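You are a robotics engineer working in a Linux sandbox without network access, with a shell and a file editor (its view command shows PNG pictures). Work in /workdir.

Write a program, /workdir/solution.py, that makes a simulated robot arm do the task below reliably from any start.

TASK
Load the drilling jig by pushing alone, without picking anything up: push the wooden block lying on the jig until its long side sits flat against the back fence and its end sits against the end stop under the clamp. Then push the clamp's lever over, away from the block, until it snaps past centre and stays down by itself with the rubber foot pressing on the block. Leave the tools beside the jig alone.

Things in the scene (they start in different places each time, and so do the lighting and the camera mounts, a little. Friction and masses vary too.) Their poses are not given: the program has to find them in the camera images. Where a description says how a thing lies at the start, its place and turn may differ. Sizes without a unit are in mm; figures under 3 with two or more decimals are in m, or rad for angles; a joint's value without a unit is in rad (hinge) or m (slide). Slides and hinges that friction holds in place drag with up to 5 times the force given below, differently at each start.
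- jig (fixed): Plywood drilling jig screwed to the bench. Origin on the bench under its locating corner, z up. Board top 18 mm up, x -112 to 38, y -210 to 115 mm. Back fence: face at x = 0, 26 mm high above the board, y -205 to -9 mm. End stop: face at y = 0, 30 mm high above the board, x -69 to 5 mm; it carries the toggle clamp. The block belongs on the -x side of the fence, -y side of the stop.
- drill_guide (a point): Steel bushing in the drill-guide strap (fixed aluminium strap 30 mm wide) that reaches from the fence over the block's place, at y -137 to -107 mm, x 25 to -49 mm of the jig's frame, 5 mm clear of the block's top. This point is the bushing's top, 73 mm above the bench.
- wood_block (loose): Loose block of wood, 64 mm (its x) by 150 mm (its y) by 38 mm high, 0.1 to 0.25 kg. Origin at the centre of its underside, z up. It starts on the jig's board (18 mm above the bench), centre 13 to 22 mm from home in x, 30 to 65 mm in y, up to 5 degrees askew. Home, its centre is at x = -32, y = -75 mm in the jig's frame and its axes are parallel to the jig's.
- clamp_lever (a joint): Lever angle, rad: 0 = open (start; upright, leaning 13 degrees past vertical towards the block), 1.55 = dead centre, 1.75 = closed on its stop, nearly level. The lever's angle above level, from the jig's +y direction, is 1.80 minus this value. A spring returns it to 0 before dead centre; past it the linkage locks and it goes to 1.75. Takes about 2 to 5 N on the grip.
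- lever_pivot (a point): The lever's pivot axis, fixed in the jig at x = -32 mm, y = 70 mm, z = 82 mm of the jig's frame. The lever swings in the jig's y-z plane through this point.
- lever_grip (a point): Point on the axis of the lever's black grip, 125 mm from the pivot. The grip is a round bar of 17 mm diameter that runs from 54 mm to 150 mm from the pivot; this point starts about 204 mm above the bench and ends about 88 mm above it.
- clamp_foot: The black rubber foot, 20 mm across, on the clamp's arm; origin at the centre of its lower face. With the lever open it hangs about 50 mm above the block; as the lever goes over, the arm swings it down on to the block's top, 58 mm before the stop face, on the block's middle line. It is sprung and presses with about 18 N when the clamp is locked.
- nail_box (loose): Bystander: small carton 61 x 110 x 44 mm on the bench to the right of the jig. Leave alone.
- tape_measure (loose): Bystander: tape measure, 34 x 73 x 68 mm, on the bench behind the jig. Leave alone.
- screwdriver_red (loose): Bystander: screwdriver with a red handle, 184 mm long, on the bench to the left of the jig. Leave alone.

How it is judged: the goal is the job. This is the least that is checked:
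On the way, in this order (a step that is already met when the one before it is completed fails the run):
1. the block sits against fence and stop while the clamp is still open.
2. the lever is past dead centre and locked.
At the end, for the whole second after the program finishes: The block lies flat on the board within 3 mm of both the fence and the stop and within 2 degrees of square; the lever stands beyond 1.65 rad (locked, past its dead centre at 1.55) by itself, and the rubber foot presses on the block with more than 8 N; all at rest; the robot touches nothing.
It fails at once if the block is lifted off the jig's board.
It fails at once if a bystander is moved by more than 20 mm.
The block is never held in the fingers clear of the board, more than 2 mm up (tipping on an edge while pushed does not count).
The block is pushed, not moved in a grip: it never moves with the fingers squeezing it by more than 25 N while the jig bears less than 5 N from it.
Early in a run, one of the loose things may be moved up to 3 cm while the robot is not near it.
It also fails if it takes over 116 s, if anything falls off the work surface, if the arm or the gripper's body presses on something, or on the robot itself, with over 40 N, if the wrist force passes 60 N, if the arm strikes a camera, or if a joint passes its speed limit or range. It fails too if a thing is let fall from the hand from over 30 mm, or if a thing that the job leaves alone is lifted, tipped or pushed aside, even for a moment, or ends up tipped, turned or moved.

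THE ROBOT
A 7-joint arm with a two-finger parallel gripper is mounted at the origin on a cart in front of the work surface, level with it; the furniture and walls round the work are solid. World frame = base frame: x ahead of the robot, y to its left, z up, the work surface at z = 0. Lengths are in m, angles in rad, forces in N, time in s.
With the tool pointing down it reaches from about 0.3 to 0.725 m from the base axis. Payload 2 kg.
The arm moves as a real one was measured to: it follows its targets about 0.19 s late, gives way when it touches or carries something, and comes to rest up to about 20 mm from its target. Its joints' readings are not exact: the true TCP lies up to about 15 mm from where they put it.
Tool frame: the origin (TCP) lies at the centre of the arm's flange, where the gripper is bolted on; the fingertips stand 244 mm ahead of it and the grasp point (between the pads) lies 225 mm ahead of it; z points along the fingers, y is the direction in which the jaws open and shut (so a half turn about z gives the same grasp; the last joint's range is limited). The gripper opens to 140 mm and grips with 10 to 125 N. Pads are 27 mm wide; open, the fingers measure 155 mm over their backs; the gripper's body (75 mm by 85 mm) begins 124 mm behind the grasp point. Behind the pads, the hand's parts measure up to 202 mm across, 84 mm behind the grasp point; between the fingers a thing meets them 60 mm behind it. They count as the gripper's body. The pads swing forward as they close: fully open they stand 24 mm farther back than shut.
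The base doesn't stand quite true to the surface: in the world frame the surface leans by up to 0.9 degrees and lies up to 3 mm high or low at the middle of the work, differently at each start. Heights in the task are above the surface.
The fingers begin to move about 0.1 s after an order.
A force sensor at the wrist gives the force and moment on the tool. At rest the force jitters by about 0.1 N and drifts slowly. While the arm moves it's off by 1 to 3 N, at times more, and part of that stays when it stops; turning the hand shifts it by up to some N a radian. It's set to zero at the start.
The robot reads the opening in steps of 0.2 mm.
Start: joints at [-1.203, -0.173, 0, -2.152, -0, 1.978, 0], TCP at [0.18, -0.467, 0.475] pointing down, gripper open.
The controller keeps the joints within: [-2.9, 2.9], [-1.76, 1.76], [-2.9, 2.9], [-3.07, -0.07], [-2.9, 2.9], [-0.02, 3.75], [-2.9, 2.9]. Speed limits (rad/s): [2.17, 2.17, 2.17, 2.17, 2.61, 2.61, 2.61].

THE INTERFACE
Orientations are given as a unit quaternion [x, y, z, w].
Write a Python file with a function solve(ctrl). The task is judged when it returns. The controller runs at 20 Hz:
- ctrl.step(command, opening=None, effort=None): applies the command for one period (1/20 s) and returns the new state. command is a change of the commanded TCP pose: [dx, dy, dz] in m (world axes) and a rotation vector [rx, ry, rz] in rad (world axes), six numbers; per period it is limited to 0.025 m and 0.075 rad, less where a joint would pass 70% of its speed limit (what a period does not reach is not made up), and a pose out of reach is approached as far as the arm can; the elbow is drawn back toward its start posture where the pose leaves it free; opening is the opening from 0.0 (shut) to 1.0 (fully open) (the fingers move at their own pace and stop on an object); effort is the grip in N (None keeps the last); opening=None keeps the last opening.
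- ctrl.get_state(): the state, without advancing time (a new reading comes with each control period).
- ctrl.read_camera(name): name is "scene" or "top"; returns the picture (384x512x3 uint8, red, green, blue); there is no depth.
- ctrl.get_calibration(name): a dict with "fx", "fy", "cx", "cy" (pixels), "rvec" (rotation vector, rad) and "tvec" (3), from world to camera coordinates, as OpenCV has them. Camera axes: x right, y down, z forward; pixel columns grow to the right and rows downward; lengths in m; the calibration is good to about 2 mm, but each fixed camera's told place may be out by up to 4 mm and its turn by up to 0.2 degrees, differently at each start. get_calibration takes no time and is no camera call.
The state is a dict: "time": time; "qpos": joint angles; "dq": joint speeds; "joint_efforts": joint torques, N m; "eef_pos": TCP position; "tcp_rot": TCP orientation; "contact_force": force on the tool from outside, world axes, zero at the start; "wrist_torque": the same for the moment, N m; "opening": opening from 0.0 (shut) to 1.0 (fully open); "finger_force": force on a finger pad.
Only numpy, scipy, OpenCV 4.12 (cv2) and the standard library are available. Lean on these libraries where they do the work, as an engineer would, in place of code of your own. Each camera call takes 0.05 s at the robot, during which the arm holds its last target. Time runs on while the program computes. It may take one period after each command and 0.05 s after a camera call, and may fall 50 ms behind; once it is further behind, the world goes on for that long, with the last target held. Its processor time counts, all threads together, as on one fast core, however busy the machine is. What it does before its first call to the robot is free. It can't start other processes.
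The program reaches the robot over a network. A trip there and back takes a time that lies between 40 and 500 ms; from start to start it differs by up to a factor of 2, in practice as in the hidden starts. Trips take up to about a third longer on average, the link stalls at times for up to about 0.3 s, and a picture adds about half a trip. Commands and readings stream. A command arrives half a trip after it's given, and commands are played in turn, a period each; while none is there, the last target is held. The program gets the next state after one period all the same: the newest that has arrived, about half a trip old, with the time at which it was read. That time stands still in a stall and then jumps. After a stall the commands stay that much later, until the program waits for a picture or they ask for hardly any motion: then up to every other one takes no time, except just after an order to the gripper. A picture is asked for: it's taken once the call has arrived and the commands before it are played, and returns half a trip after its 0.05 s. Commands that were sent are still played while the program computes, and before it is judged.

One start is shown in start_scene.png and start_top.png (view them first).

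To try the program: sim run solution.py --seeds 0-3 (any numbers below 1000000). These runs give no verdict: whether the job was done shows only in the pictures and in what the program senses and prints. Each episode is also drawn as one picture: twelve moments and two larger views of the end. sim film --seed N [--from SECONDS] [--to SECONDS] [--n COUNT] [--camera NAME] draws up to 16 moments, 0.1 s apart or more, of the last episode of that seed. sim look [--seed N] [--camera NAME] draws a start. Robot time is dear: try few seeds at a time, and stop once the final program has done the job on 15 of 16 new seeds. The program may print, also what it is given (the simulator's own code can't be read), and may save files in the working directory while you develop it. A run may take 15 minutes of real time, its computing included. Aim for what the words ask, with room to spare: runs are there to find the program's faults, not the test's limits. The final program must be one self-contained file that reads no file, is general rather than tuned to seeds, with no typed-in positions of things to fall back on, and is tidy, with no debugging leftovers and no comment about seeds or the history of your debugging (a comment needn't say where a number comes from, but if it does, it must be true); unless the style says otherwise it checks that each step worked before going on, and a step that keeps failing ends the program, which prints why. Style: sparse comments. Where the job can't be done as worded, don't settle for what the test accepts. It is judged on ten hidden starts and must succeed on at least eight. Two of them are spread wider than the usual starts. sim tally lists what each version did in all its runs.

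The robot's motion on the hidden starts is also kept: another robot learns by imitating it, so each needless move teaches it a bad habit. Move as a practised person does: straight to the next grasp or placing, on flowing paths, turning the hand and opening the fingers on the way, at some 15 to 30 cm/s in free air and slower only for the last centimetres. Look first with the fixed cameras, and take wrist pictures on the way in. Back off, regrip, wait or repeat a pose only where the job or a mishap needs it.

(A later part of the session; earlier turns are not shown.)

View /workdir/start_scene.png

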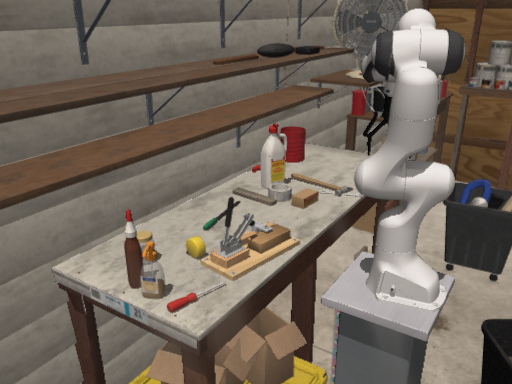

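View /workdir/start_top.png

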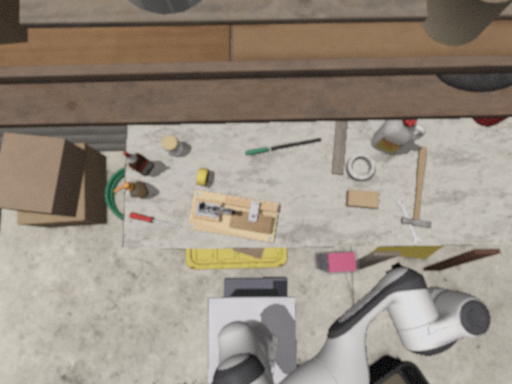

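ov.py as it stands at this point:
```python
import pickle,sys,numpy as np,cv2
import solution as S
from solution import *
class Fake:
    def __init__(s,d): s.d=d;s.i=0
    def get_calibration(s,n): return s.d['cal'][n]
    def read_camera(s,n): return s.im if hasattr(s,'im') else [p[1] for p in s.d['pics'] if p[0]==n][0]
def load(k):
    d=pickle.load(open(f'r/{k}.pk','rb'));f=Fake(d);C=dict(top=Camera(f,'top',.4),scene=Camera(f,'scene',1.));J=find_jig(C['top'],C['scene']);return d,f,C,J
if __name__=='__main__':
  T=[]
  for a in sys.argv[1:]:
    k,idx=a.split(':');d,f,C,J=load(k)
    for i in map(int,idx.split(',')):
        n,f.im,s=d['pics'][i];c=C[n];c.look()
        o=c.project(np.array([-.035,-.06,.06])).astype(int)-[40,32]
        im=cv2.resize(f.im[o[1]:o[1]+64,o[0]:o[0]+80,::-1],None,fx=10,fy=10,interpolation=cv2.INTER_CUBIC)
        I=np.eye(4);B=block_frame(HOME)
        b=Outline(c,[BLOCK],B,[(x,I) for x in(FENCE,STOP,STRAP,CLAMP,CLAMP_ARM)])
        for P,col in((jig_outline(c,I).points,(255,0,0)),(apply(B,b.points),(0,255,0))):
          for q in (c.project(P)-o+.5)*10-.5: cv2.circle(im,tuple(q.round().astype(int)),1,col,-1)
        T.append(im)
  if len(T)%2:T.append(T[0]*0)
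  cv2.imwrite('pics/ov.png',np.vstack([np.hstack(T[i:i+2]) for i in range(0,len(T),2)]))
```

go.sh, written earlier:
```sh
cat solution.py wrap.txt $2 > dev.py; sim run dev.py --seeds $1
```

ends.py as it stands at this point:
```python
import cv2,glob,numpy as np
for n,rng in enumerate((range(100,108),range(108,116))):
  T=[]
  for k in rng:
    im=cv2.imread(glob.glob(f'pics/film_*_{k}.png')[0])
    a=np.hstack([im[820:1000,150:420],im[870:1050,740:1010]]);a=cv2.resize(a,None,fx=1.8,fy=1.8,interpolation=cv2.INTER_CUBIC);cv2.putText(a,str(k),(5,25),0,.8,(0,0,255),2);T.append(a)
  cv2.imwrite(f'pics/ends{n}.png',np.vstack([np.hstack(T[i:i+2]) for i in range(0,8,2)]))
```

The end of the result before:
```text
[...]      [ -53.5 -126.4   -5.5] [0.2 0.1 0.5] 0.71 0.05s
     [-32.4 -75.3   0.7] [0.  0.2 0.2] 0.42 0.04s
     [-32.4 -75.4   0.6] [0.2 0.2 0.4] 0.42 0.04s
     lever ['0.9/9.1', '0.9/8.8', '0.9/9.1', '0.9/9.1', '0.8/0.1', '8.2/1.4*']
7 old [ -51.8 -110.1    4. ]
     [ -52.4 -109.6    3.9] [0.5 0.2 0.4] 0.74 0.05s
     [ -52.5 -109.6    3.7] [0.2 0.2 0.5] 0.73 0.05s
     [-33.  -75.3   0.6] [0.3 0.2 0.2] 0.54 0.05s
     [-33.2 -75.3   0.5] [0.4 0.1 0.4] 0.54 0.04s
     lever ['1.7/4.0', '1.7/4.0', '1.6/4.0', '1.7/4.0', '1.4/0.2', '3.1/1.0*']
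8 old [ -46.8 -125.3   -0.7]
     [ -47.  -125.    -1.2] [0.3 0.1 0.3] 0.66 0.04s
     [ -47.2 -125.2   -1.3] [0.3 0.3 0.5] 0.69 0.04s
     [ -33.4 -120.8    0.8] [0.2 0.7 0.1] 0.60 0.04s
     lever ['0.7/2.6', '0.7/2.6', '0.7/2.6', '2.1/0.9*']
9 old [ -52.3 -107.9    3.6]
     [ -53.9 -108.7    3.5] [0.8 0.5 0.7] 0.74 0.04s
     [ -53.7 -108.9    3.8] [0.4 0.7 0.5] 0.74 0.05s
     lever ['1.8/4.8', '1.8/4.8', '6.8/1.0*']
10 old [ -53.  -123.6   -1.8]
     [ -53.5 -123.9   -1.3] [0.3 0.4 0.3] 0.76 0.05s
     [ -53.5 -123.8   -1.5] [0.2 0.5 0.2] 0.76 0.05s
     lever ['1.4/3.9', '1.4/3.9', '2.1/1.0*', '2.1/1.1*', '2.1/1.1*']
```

```bash
cd /workdir; cat far.txt pr.txt > fp.txt; sh go.sh 110 fp.txt | grep -v drawn; sim run solution.py --seeds 112 | grep -v drawn
```

```text
seed 110: ran (24.25 s, 0.42 s of it while the program computed)
  peaks (forces smoothed over 0.04 s; joint_speed as a share of its limit): {'wrist_N': 12.56, 'joint_speed': 0.4}
  printed:
    find_block [ -54.2 -108.7   53.8]
    find_fingertips [-9.   6.  -1.5]
    find_block [ -53.5 -109.    68.1]
    [-0.05348541 -0.10899677  0.06814676]
    Block stopped -3.2 mm from where the fence should stop it.
    find_fingertips [-10.5   9.    0. ]
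    find_block [ -37.  -104.3   74.7]
    [-0.03697651 -0.10433299  0.07465964]
    Block stopped -2.3 mm from where the end stop should stop it.
    Block stopped -2.2 mm from where the fence should stop it.
    The block is seated and clamped.
    REC 11
1 run
seed 112: ran (18.69 s, 0.42 s of it while the program computed)
  peaks (forces smoothed over 0.04 s; joint_speed as a share of its limit): {'wrist_N': 12.26, 'joint_speed': 0.31}
  printed:
    Block stopped +4.6 mm from where the end stop should stop it.
    Block stopped -4.4 mm from where the fence should stop it.
    The block is seated and clamped.
1 run
```

```bash
cd /workdir; for r in 200-207 208-215; do sim run solution.py --seeds $r | grep -v -e drawn -e printed: | sed -e 's/peaks.*limit)://' -e 's/Block stopped//;s/from where the//;s/should stop it.//' | tr -s ' ' | tr '\n' ' ' | sed 's/seed /\nseed /g'; done; sed -i 's/range(100,108),range(108,116)/range(200,208),range(208,216)/' ends.py; python ends.py
```

View /workdir/pics/ends0.png

View /workdir/pics/ends1.png

```text

seed 200: ran (17.44 s, 0.39 s of it while the program computed)  {'wrist_N': 9.81, 'joint_speed': 0.3}  -0.9 mm end stop   -3.8 mm fence   The block is seated and clamped. 
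seed 201: ran (17.79 s, 0.42 s of it while the program computed)  {'wrist_N': 12.33, 'joint_speed': 0.23}  +4.6 mm end stop   -1.9 mm fence   The block is seated and clamped. 
seed 202: ran (18.66 s, 0.39 s of it while the program computed)  {'wrist_N': 9.41, 'joint_speed': 0.26}  +4.0 mm end stop   -2.4 mm fence   The block is seated and clamped. 
seed 203: ran (17.96 s, 0.34 s of it while the program computed)  {'wrist_N': 11.96, 'joint_speed': 0.32}  -0.2 mm end stop   -3.4 mm fence   The block is seated and clamped. 
seed 204: ran (19.57 s, 0.42 s of it while the program computed)  {'wrist_N': 11.98, 'joint_speed': 0.3}  -1.4 mm end stop   -3.9 mm fence   The block is seated and clamped. 
seed 205: ran (18.88 s, 0.41 s of it while the program computed)  {'wrist_N': 10.58, 'joint_speed': 0.29}  -0.0 mm end stop   -4.2 mm fence   The block is seated and clamped. 
seed 206: ran (18.48 s, 0.39 s of it while the program computed)  {'wrist_N': 9.46, 'joint_speed': 0.26}  +2.4 mm end stop   -5.3 mm fence   The block is seated and clamped. 
seed 207: ran (19.22 s, 0.4 s of it while the program computed)  {'wrist_N': 10.83, 'joint_speed': 0.25}  +4.5 mm end stop   -4.8 mm fence   The block is seated and clamped. 8 run 
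seed 208: ran (18.26 s, 0.4 s of it while the program computed)  {'wrist_N': 11.81, 'joint_speed': 0.25}  +5.4 mm end stop   -2.3 mm fence   The block is seated and clamped. 
seed 209: ran (17.85 s, 0.4 s of it while the program computed)  {'wrist_N': 11.79, 'joint_speed': 0.31}  -0.1 mm end stop   -3.0 mm fence   The block is seated and clamped. 
seed 210: ran (17.71 s, 0.33 s of it while the program computed)  {'wrist_N': 9.09, 'joint_speed': 0.29}  +1.3 mm end stop   -4.3 mm fence   The block is seated and clamped. 
seed 211: ran (17.46 s, 0.4 s of it while the program computed)  {'wrist_N': 8.51, 'joint_speed': 0.26}  +3.0 mm end stop   -4.0 mm fence   The block is seated and clamped. 
seed 212: ran (18.65 s, 0.32 s of it while the program computed)  {'wrist_N': 12.13, 'joint_speed': 0.29}  +4.0 mm end stop   -2.0 mm fence   The block is seated and clamped. 
seed 213: ran (19.22 s, 0.33 s of it while the program computed)  {'wrist_N': 10.98, 'joint_speed': 0.27}  +2.8 mm end stop   -4.0 mm fence   The block is seated and clamped. 
seed 214: ran (18.21 s, 0.33 s of it while the program computed)  {'wrist_N': 12.96, 'joint_speed': 0.24}  +0.8 mm end stop   -2.1 mm fence   The block is seated and clamped. 
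seed 215: ran (18.38 s, 0.28 s of it while the program computed)  {'wrist_N': 11.03, 'joint_speed': 0.28}  +7.4 mm end stop   -5.4 mm fence   The block is seated and clamped. 8 run
```

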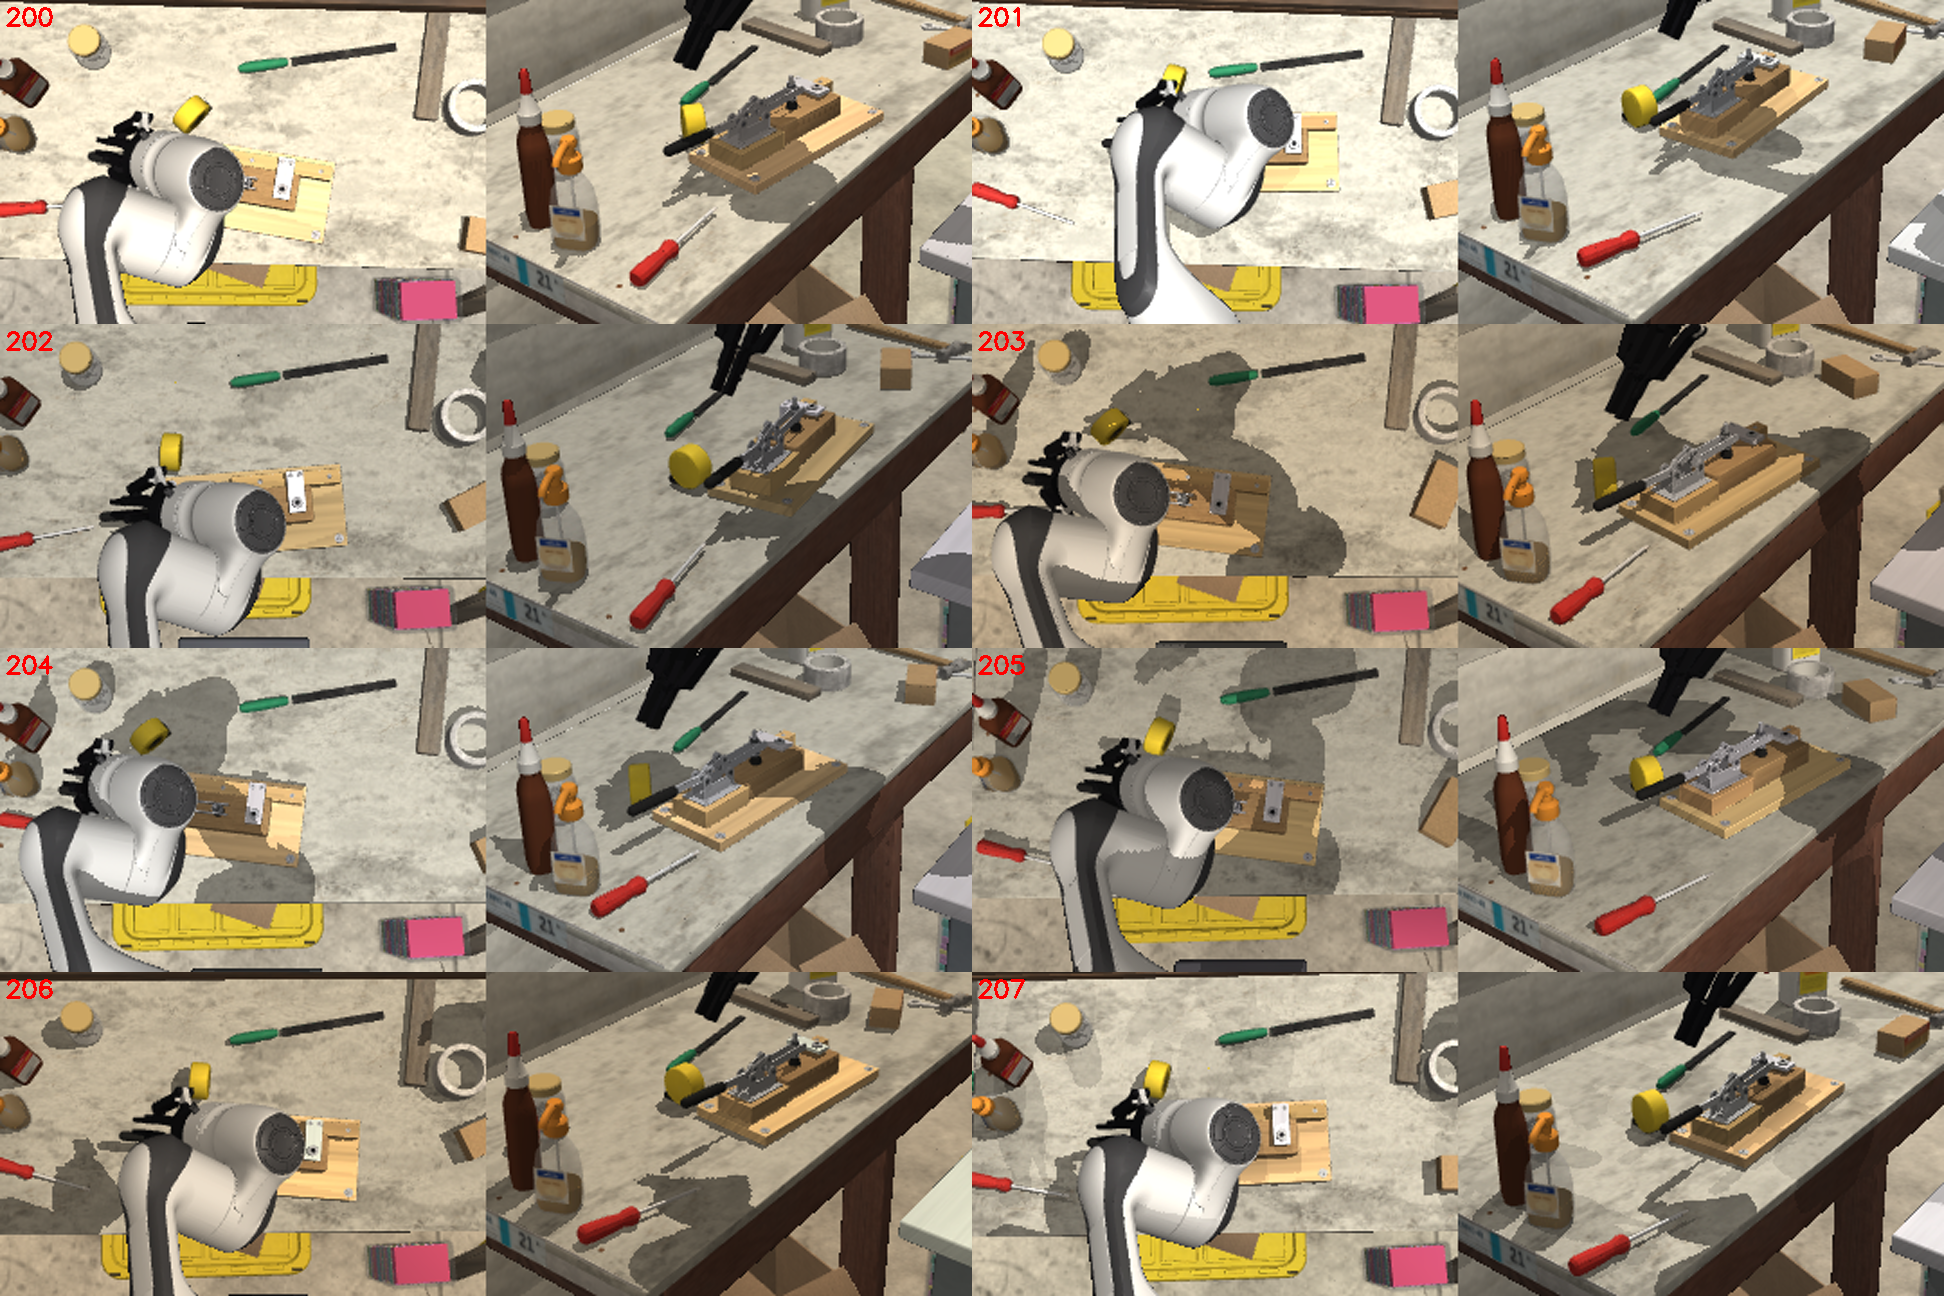

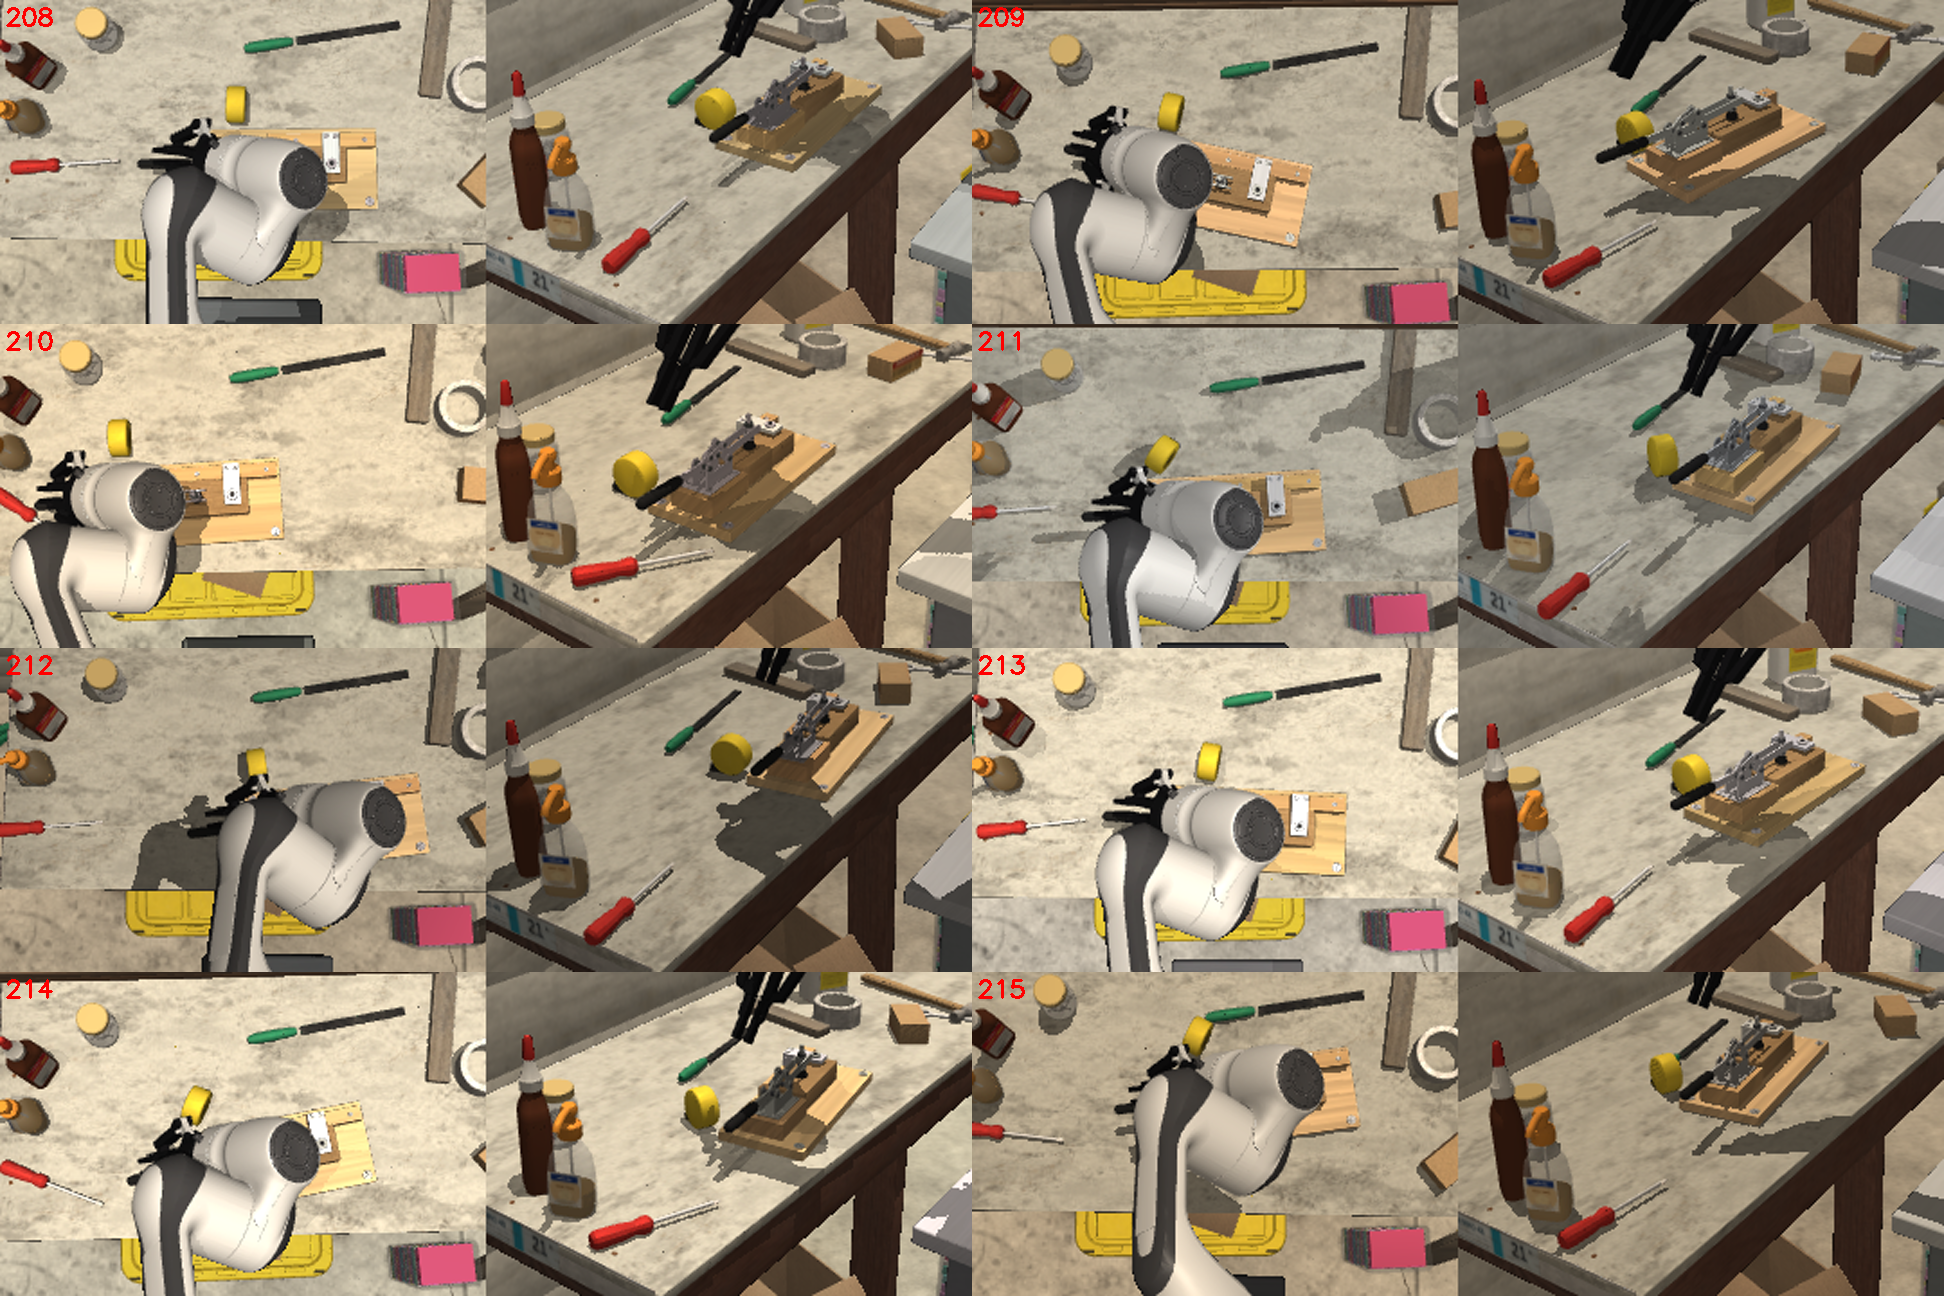

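```bash
cd /workdir; python ov.py 11:4,5,6 >/dev/null; grep -n -i -e dbg -e seed -e 'open(' solution.py; awk 'length>120' solution.py; sed -n 1,50p solution.py; sim tally | tail -8
```

View /workdir/pics/ov.png

```text
"""Load the drilling jig: push the block into its corner, then push the toggle clamp shut.

Positions are in metres in the jig's frame unless they are said to be in the world's.
"""
import itertools

import cv2
import numpy as np
from scipy.interpolate import CubicHermiteSpline, PchipInterpolator
from scipy.optimize import minimize
from scipy.spatial.transform import Rotation

# Boxes are (low corner, high corner); the block's is in its own frame.
BOARD = np.array([[-112, -210, 0], [38, 115, 18]]) / 1000
FENCE = np.array([[0, -205, 18], [30, -9, 44]]) / 1000
STOP = np.array([[-69, 0, 18], [5, 100, 48]]) / 1000
STRAP = np.array([[-49, -137, 61], [25, -107, 67]]) / 1000
CLAMP = np.array([[-54, 10, 48], [-10, 92, 88]]) / 1000
CLAMP_ARM = np.array([[-44, -68, 85], [-20, 20, 140]]) / 1000
BLOCK = np.array([[-32, -75, 0], [32, 75, 38]]) / 1000
HALF_WIDTH, HALF_LENGTH = BLOCK[1, :2]
HOME = np.array([-HALF_WIDTH, -HALF_LENGTH, 0.0])  # x, y, yaw
MID_START = np.array([-0.05, -0.122, 0.0])  # middle of the range the block starts in
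PIVOT = np.array([-0.032, 0.070, 0.082])
LEVER_OPEN, LEVER_SHUT = 1.80, 0.05  # angles above level
GRIP_RADIUS = 0.0085

# The nearly shut fingers make a square pusher with a groove that takes the lever's grip.
TIP = np.array([0, 0, 0.244])  # in the tool frame
GAP, FULL_OPENING = 0.012, 0.140
TIP_HALF = 0.0135
PAD = np.array([[-TIP_HALF, GAP / 2, -0.065], [TIP_HALF, TIP_HALF, 0]])
TILT, LEAN = np.radians(30), np.radians(10)
# The hand points down, towards the stop and a little towards the fence, which keeps the wrist
# clear of the shelves. Each posture lays one edge of the pusher along the face it pushes.
TILTED = Rotation.from_euler("xzx", [np.pi, -np.pi / 2, TILT])
FORWARD = Rotation.from_euler("y", -LEAN) * TILTED
SIDEWAYS = TILTED * Rotation.from_euler("x", LEAN)
NOSE = TIP_HALF * np.cos(TILT)

PERIOD = 0.05
PUSH_HEIGHT, HOVER_HEIGHT = 0.038, 0.088
CLEARANCE = 0.018
PUSH_RADIUS = 0.118
FREE_SPEED, NEAR_SPEED, PUSH_SPEED, CREEP_SPEED = 0.24, 0.14, 0.06, 0.014
SEATED_FORCE, FORCE_LIMIT = 3.5, 32.0
TOUCH_TOLERANCE = 0.012
ATTEMPTS = 3
X, Y, Z = np.eye(3)

version 3, dev.py: 1 runs, on seeds 0; peak wrist force 12 N, highest fall 0 mm, largest shift of a thing to be left alone 0 mm
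version 4, dev.py: 4 runs, on seeds 1-4; peak wrist force 12 N, highest fall 0 mm, largest shift of a thing to be left alone 0 mm
version 5, dev.py: 3 runs, on seeds 5-7; peak wrist force 14 N, highest fall 0 mm, largest shift of a thing to be left alone 0 mm
version 6, dev.py: 1 runs, on seeds 8; peak wrist force 11 N, highest fall 0 mm, largest shift of a thing to be left alone 0 mm
version 7, solution.py: 16 runs, on seeds 100-115; peak wrist force 31 N, highest fall 1 mm, largest shift of a thing to be left alone 0 mm
version 8, dev.py: 2 runs, on seeds 110,112; peak wrist force 17 N, highest fall 0 mm, largest shift of a thing to be left alone 0 mm
version 9, dev.py: 1 runs, on seeds 110; peak wrist force 13 N, highest fall 0 mm, largest shift of a thing to be left alone 0 mm
version 10, solution.py as it stands: 17 runs, on seeds 112,200-215; peak wrist force 13 N, highest fall 0 mm, largest shift of a thing to be left alone 0 mm
```

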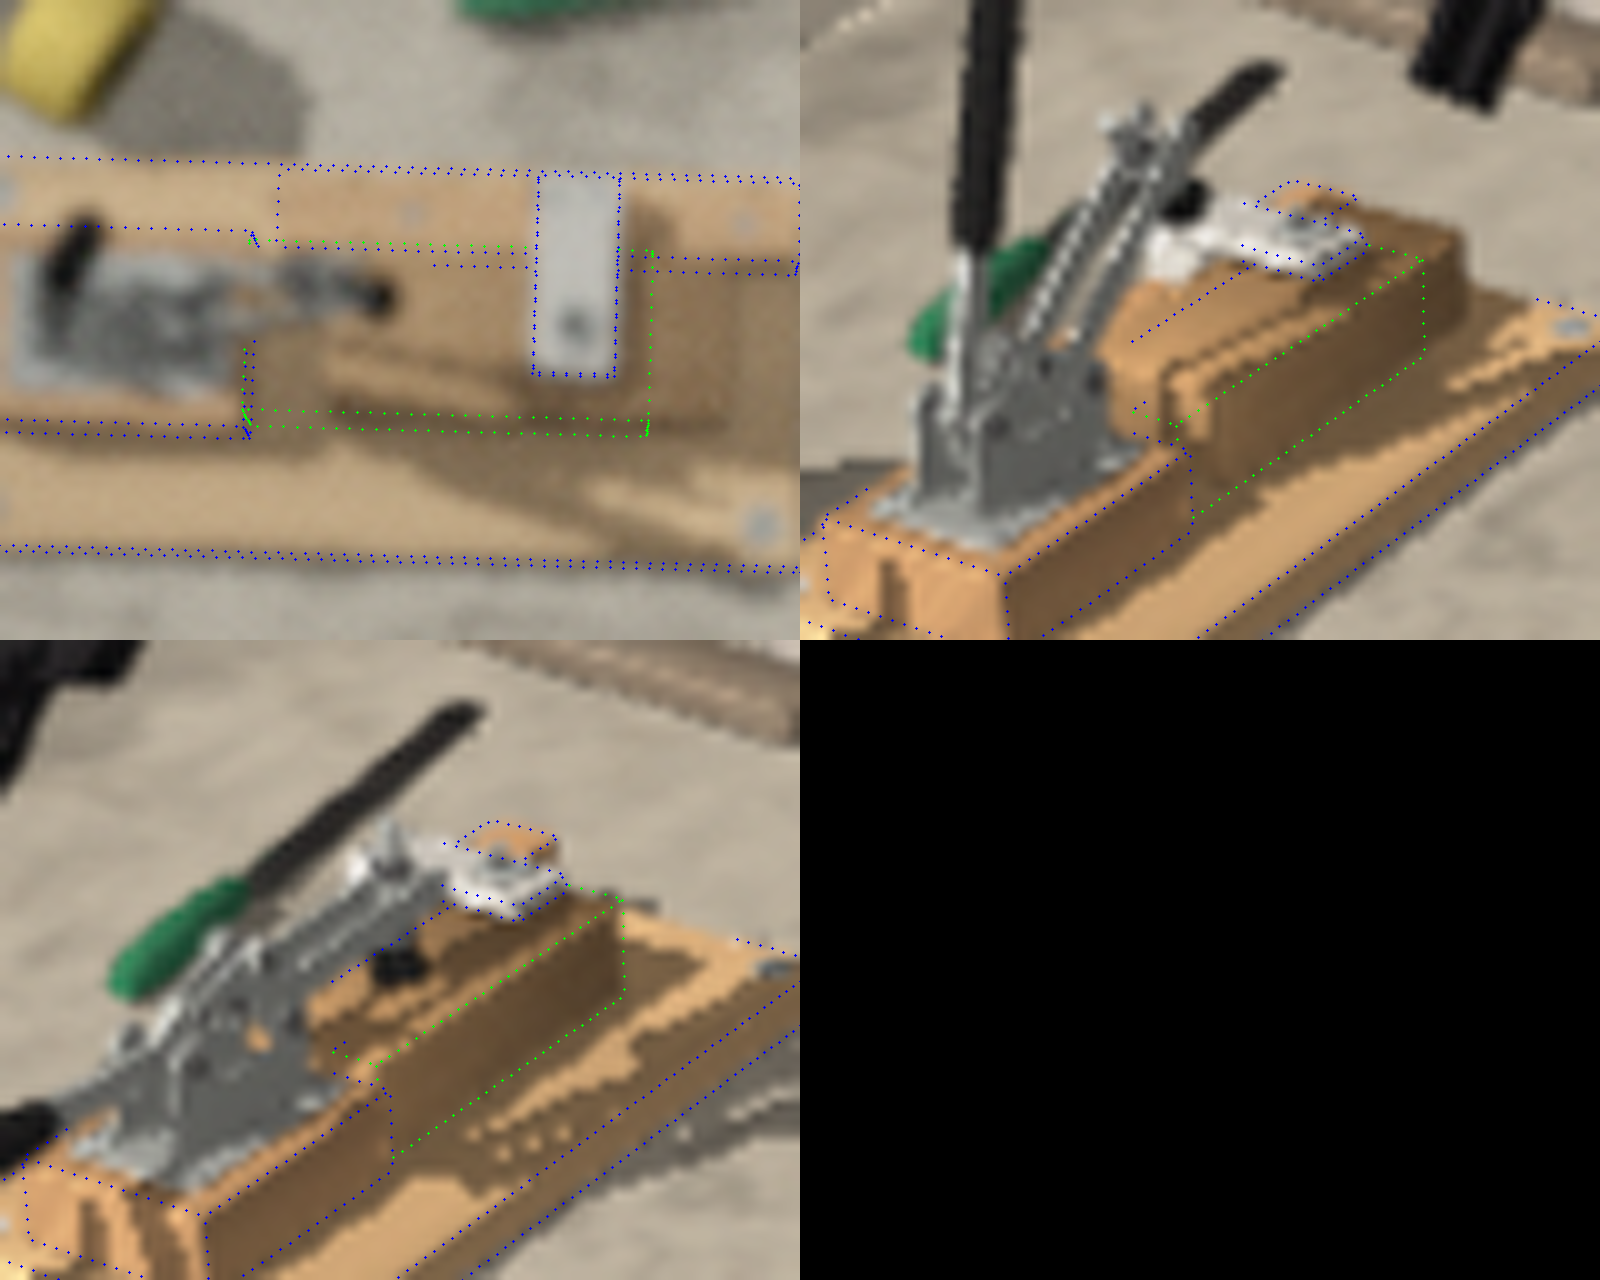

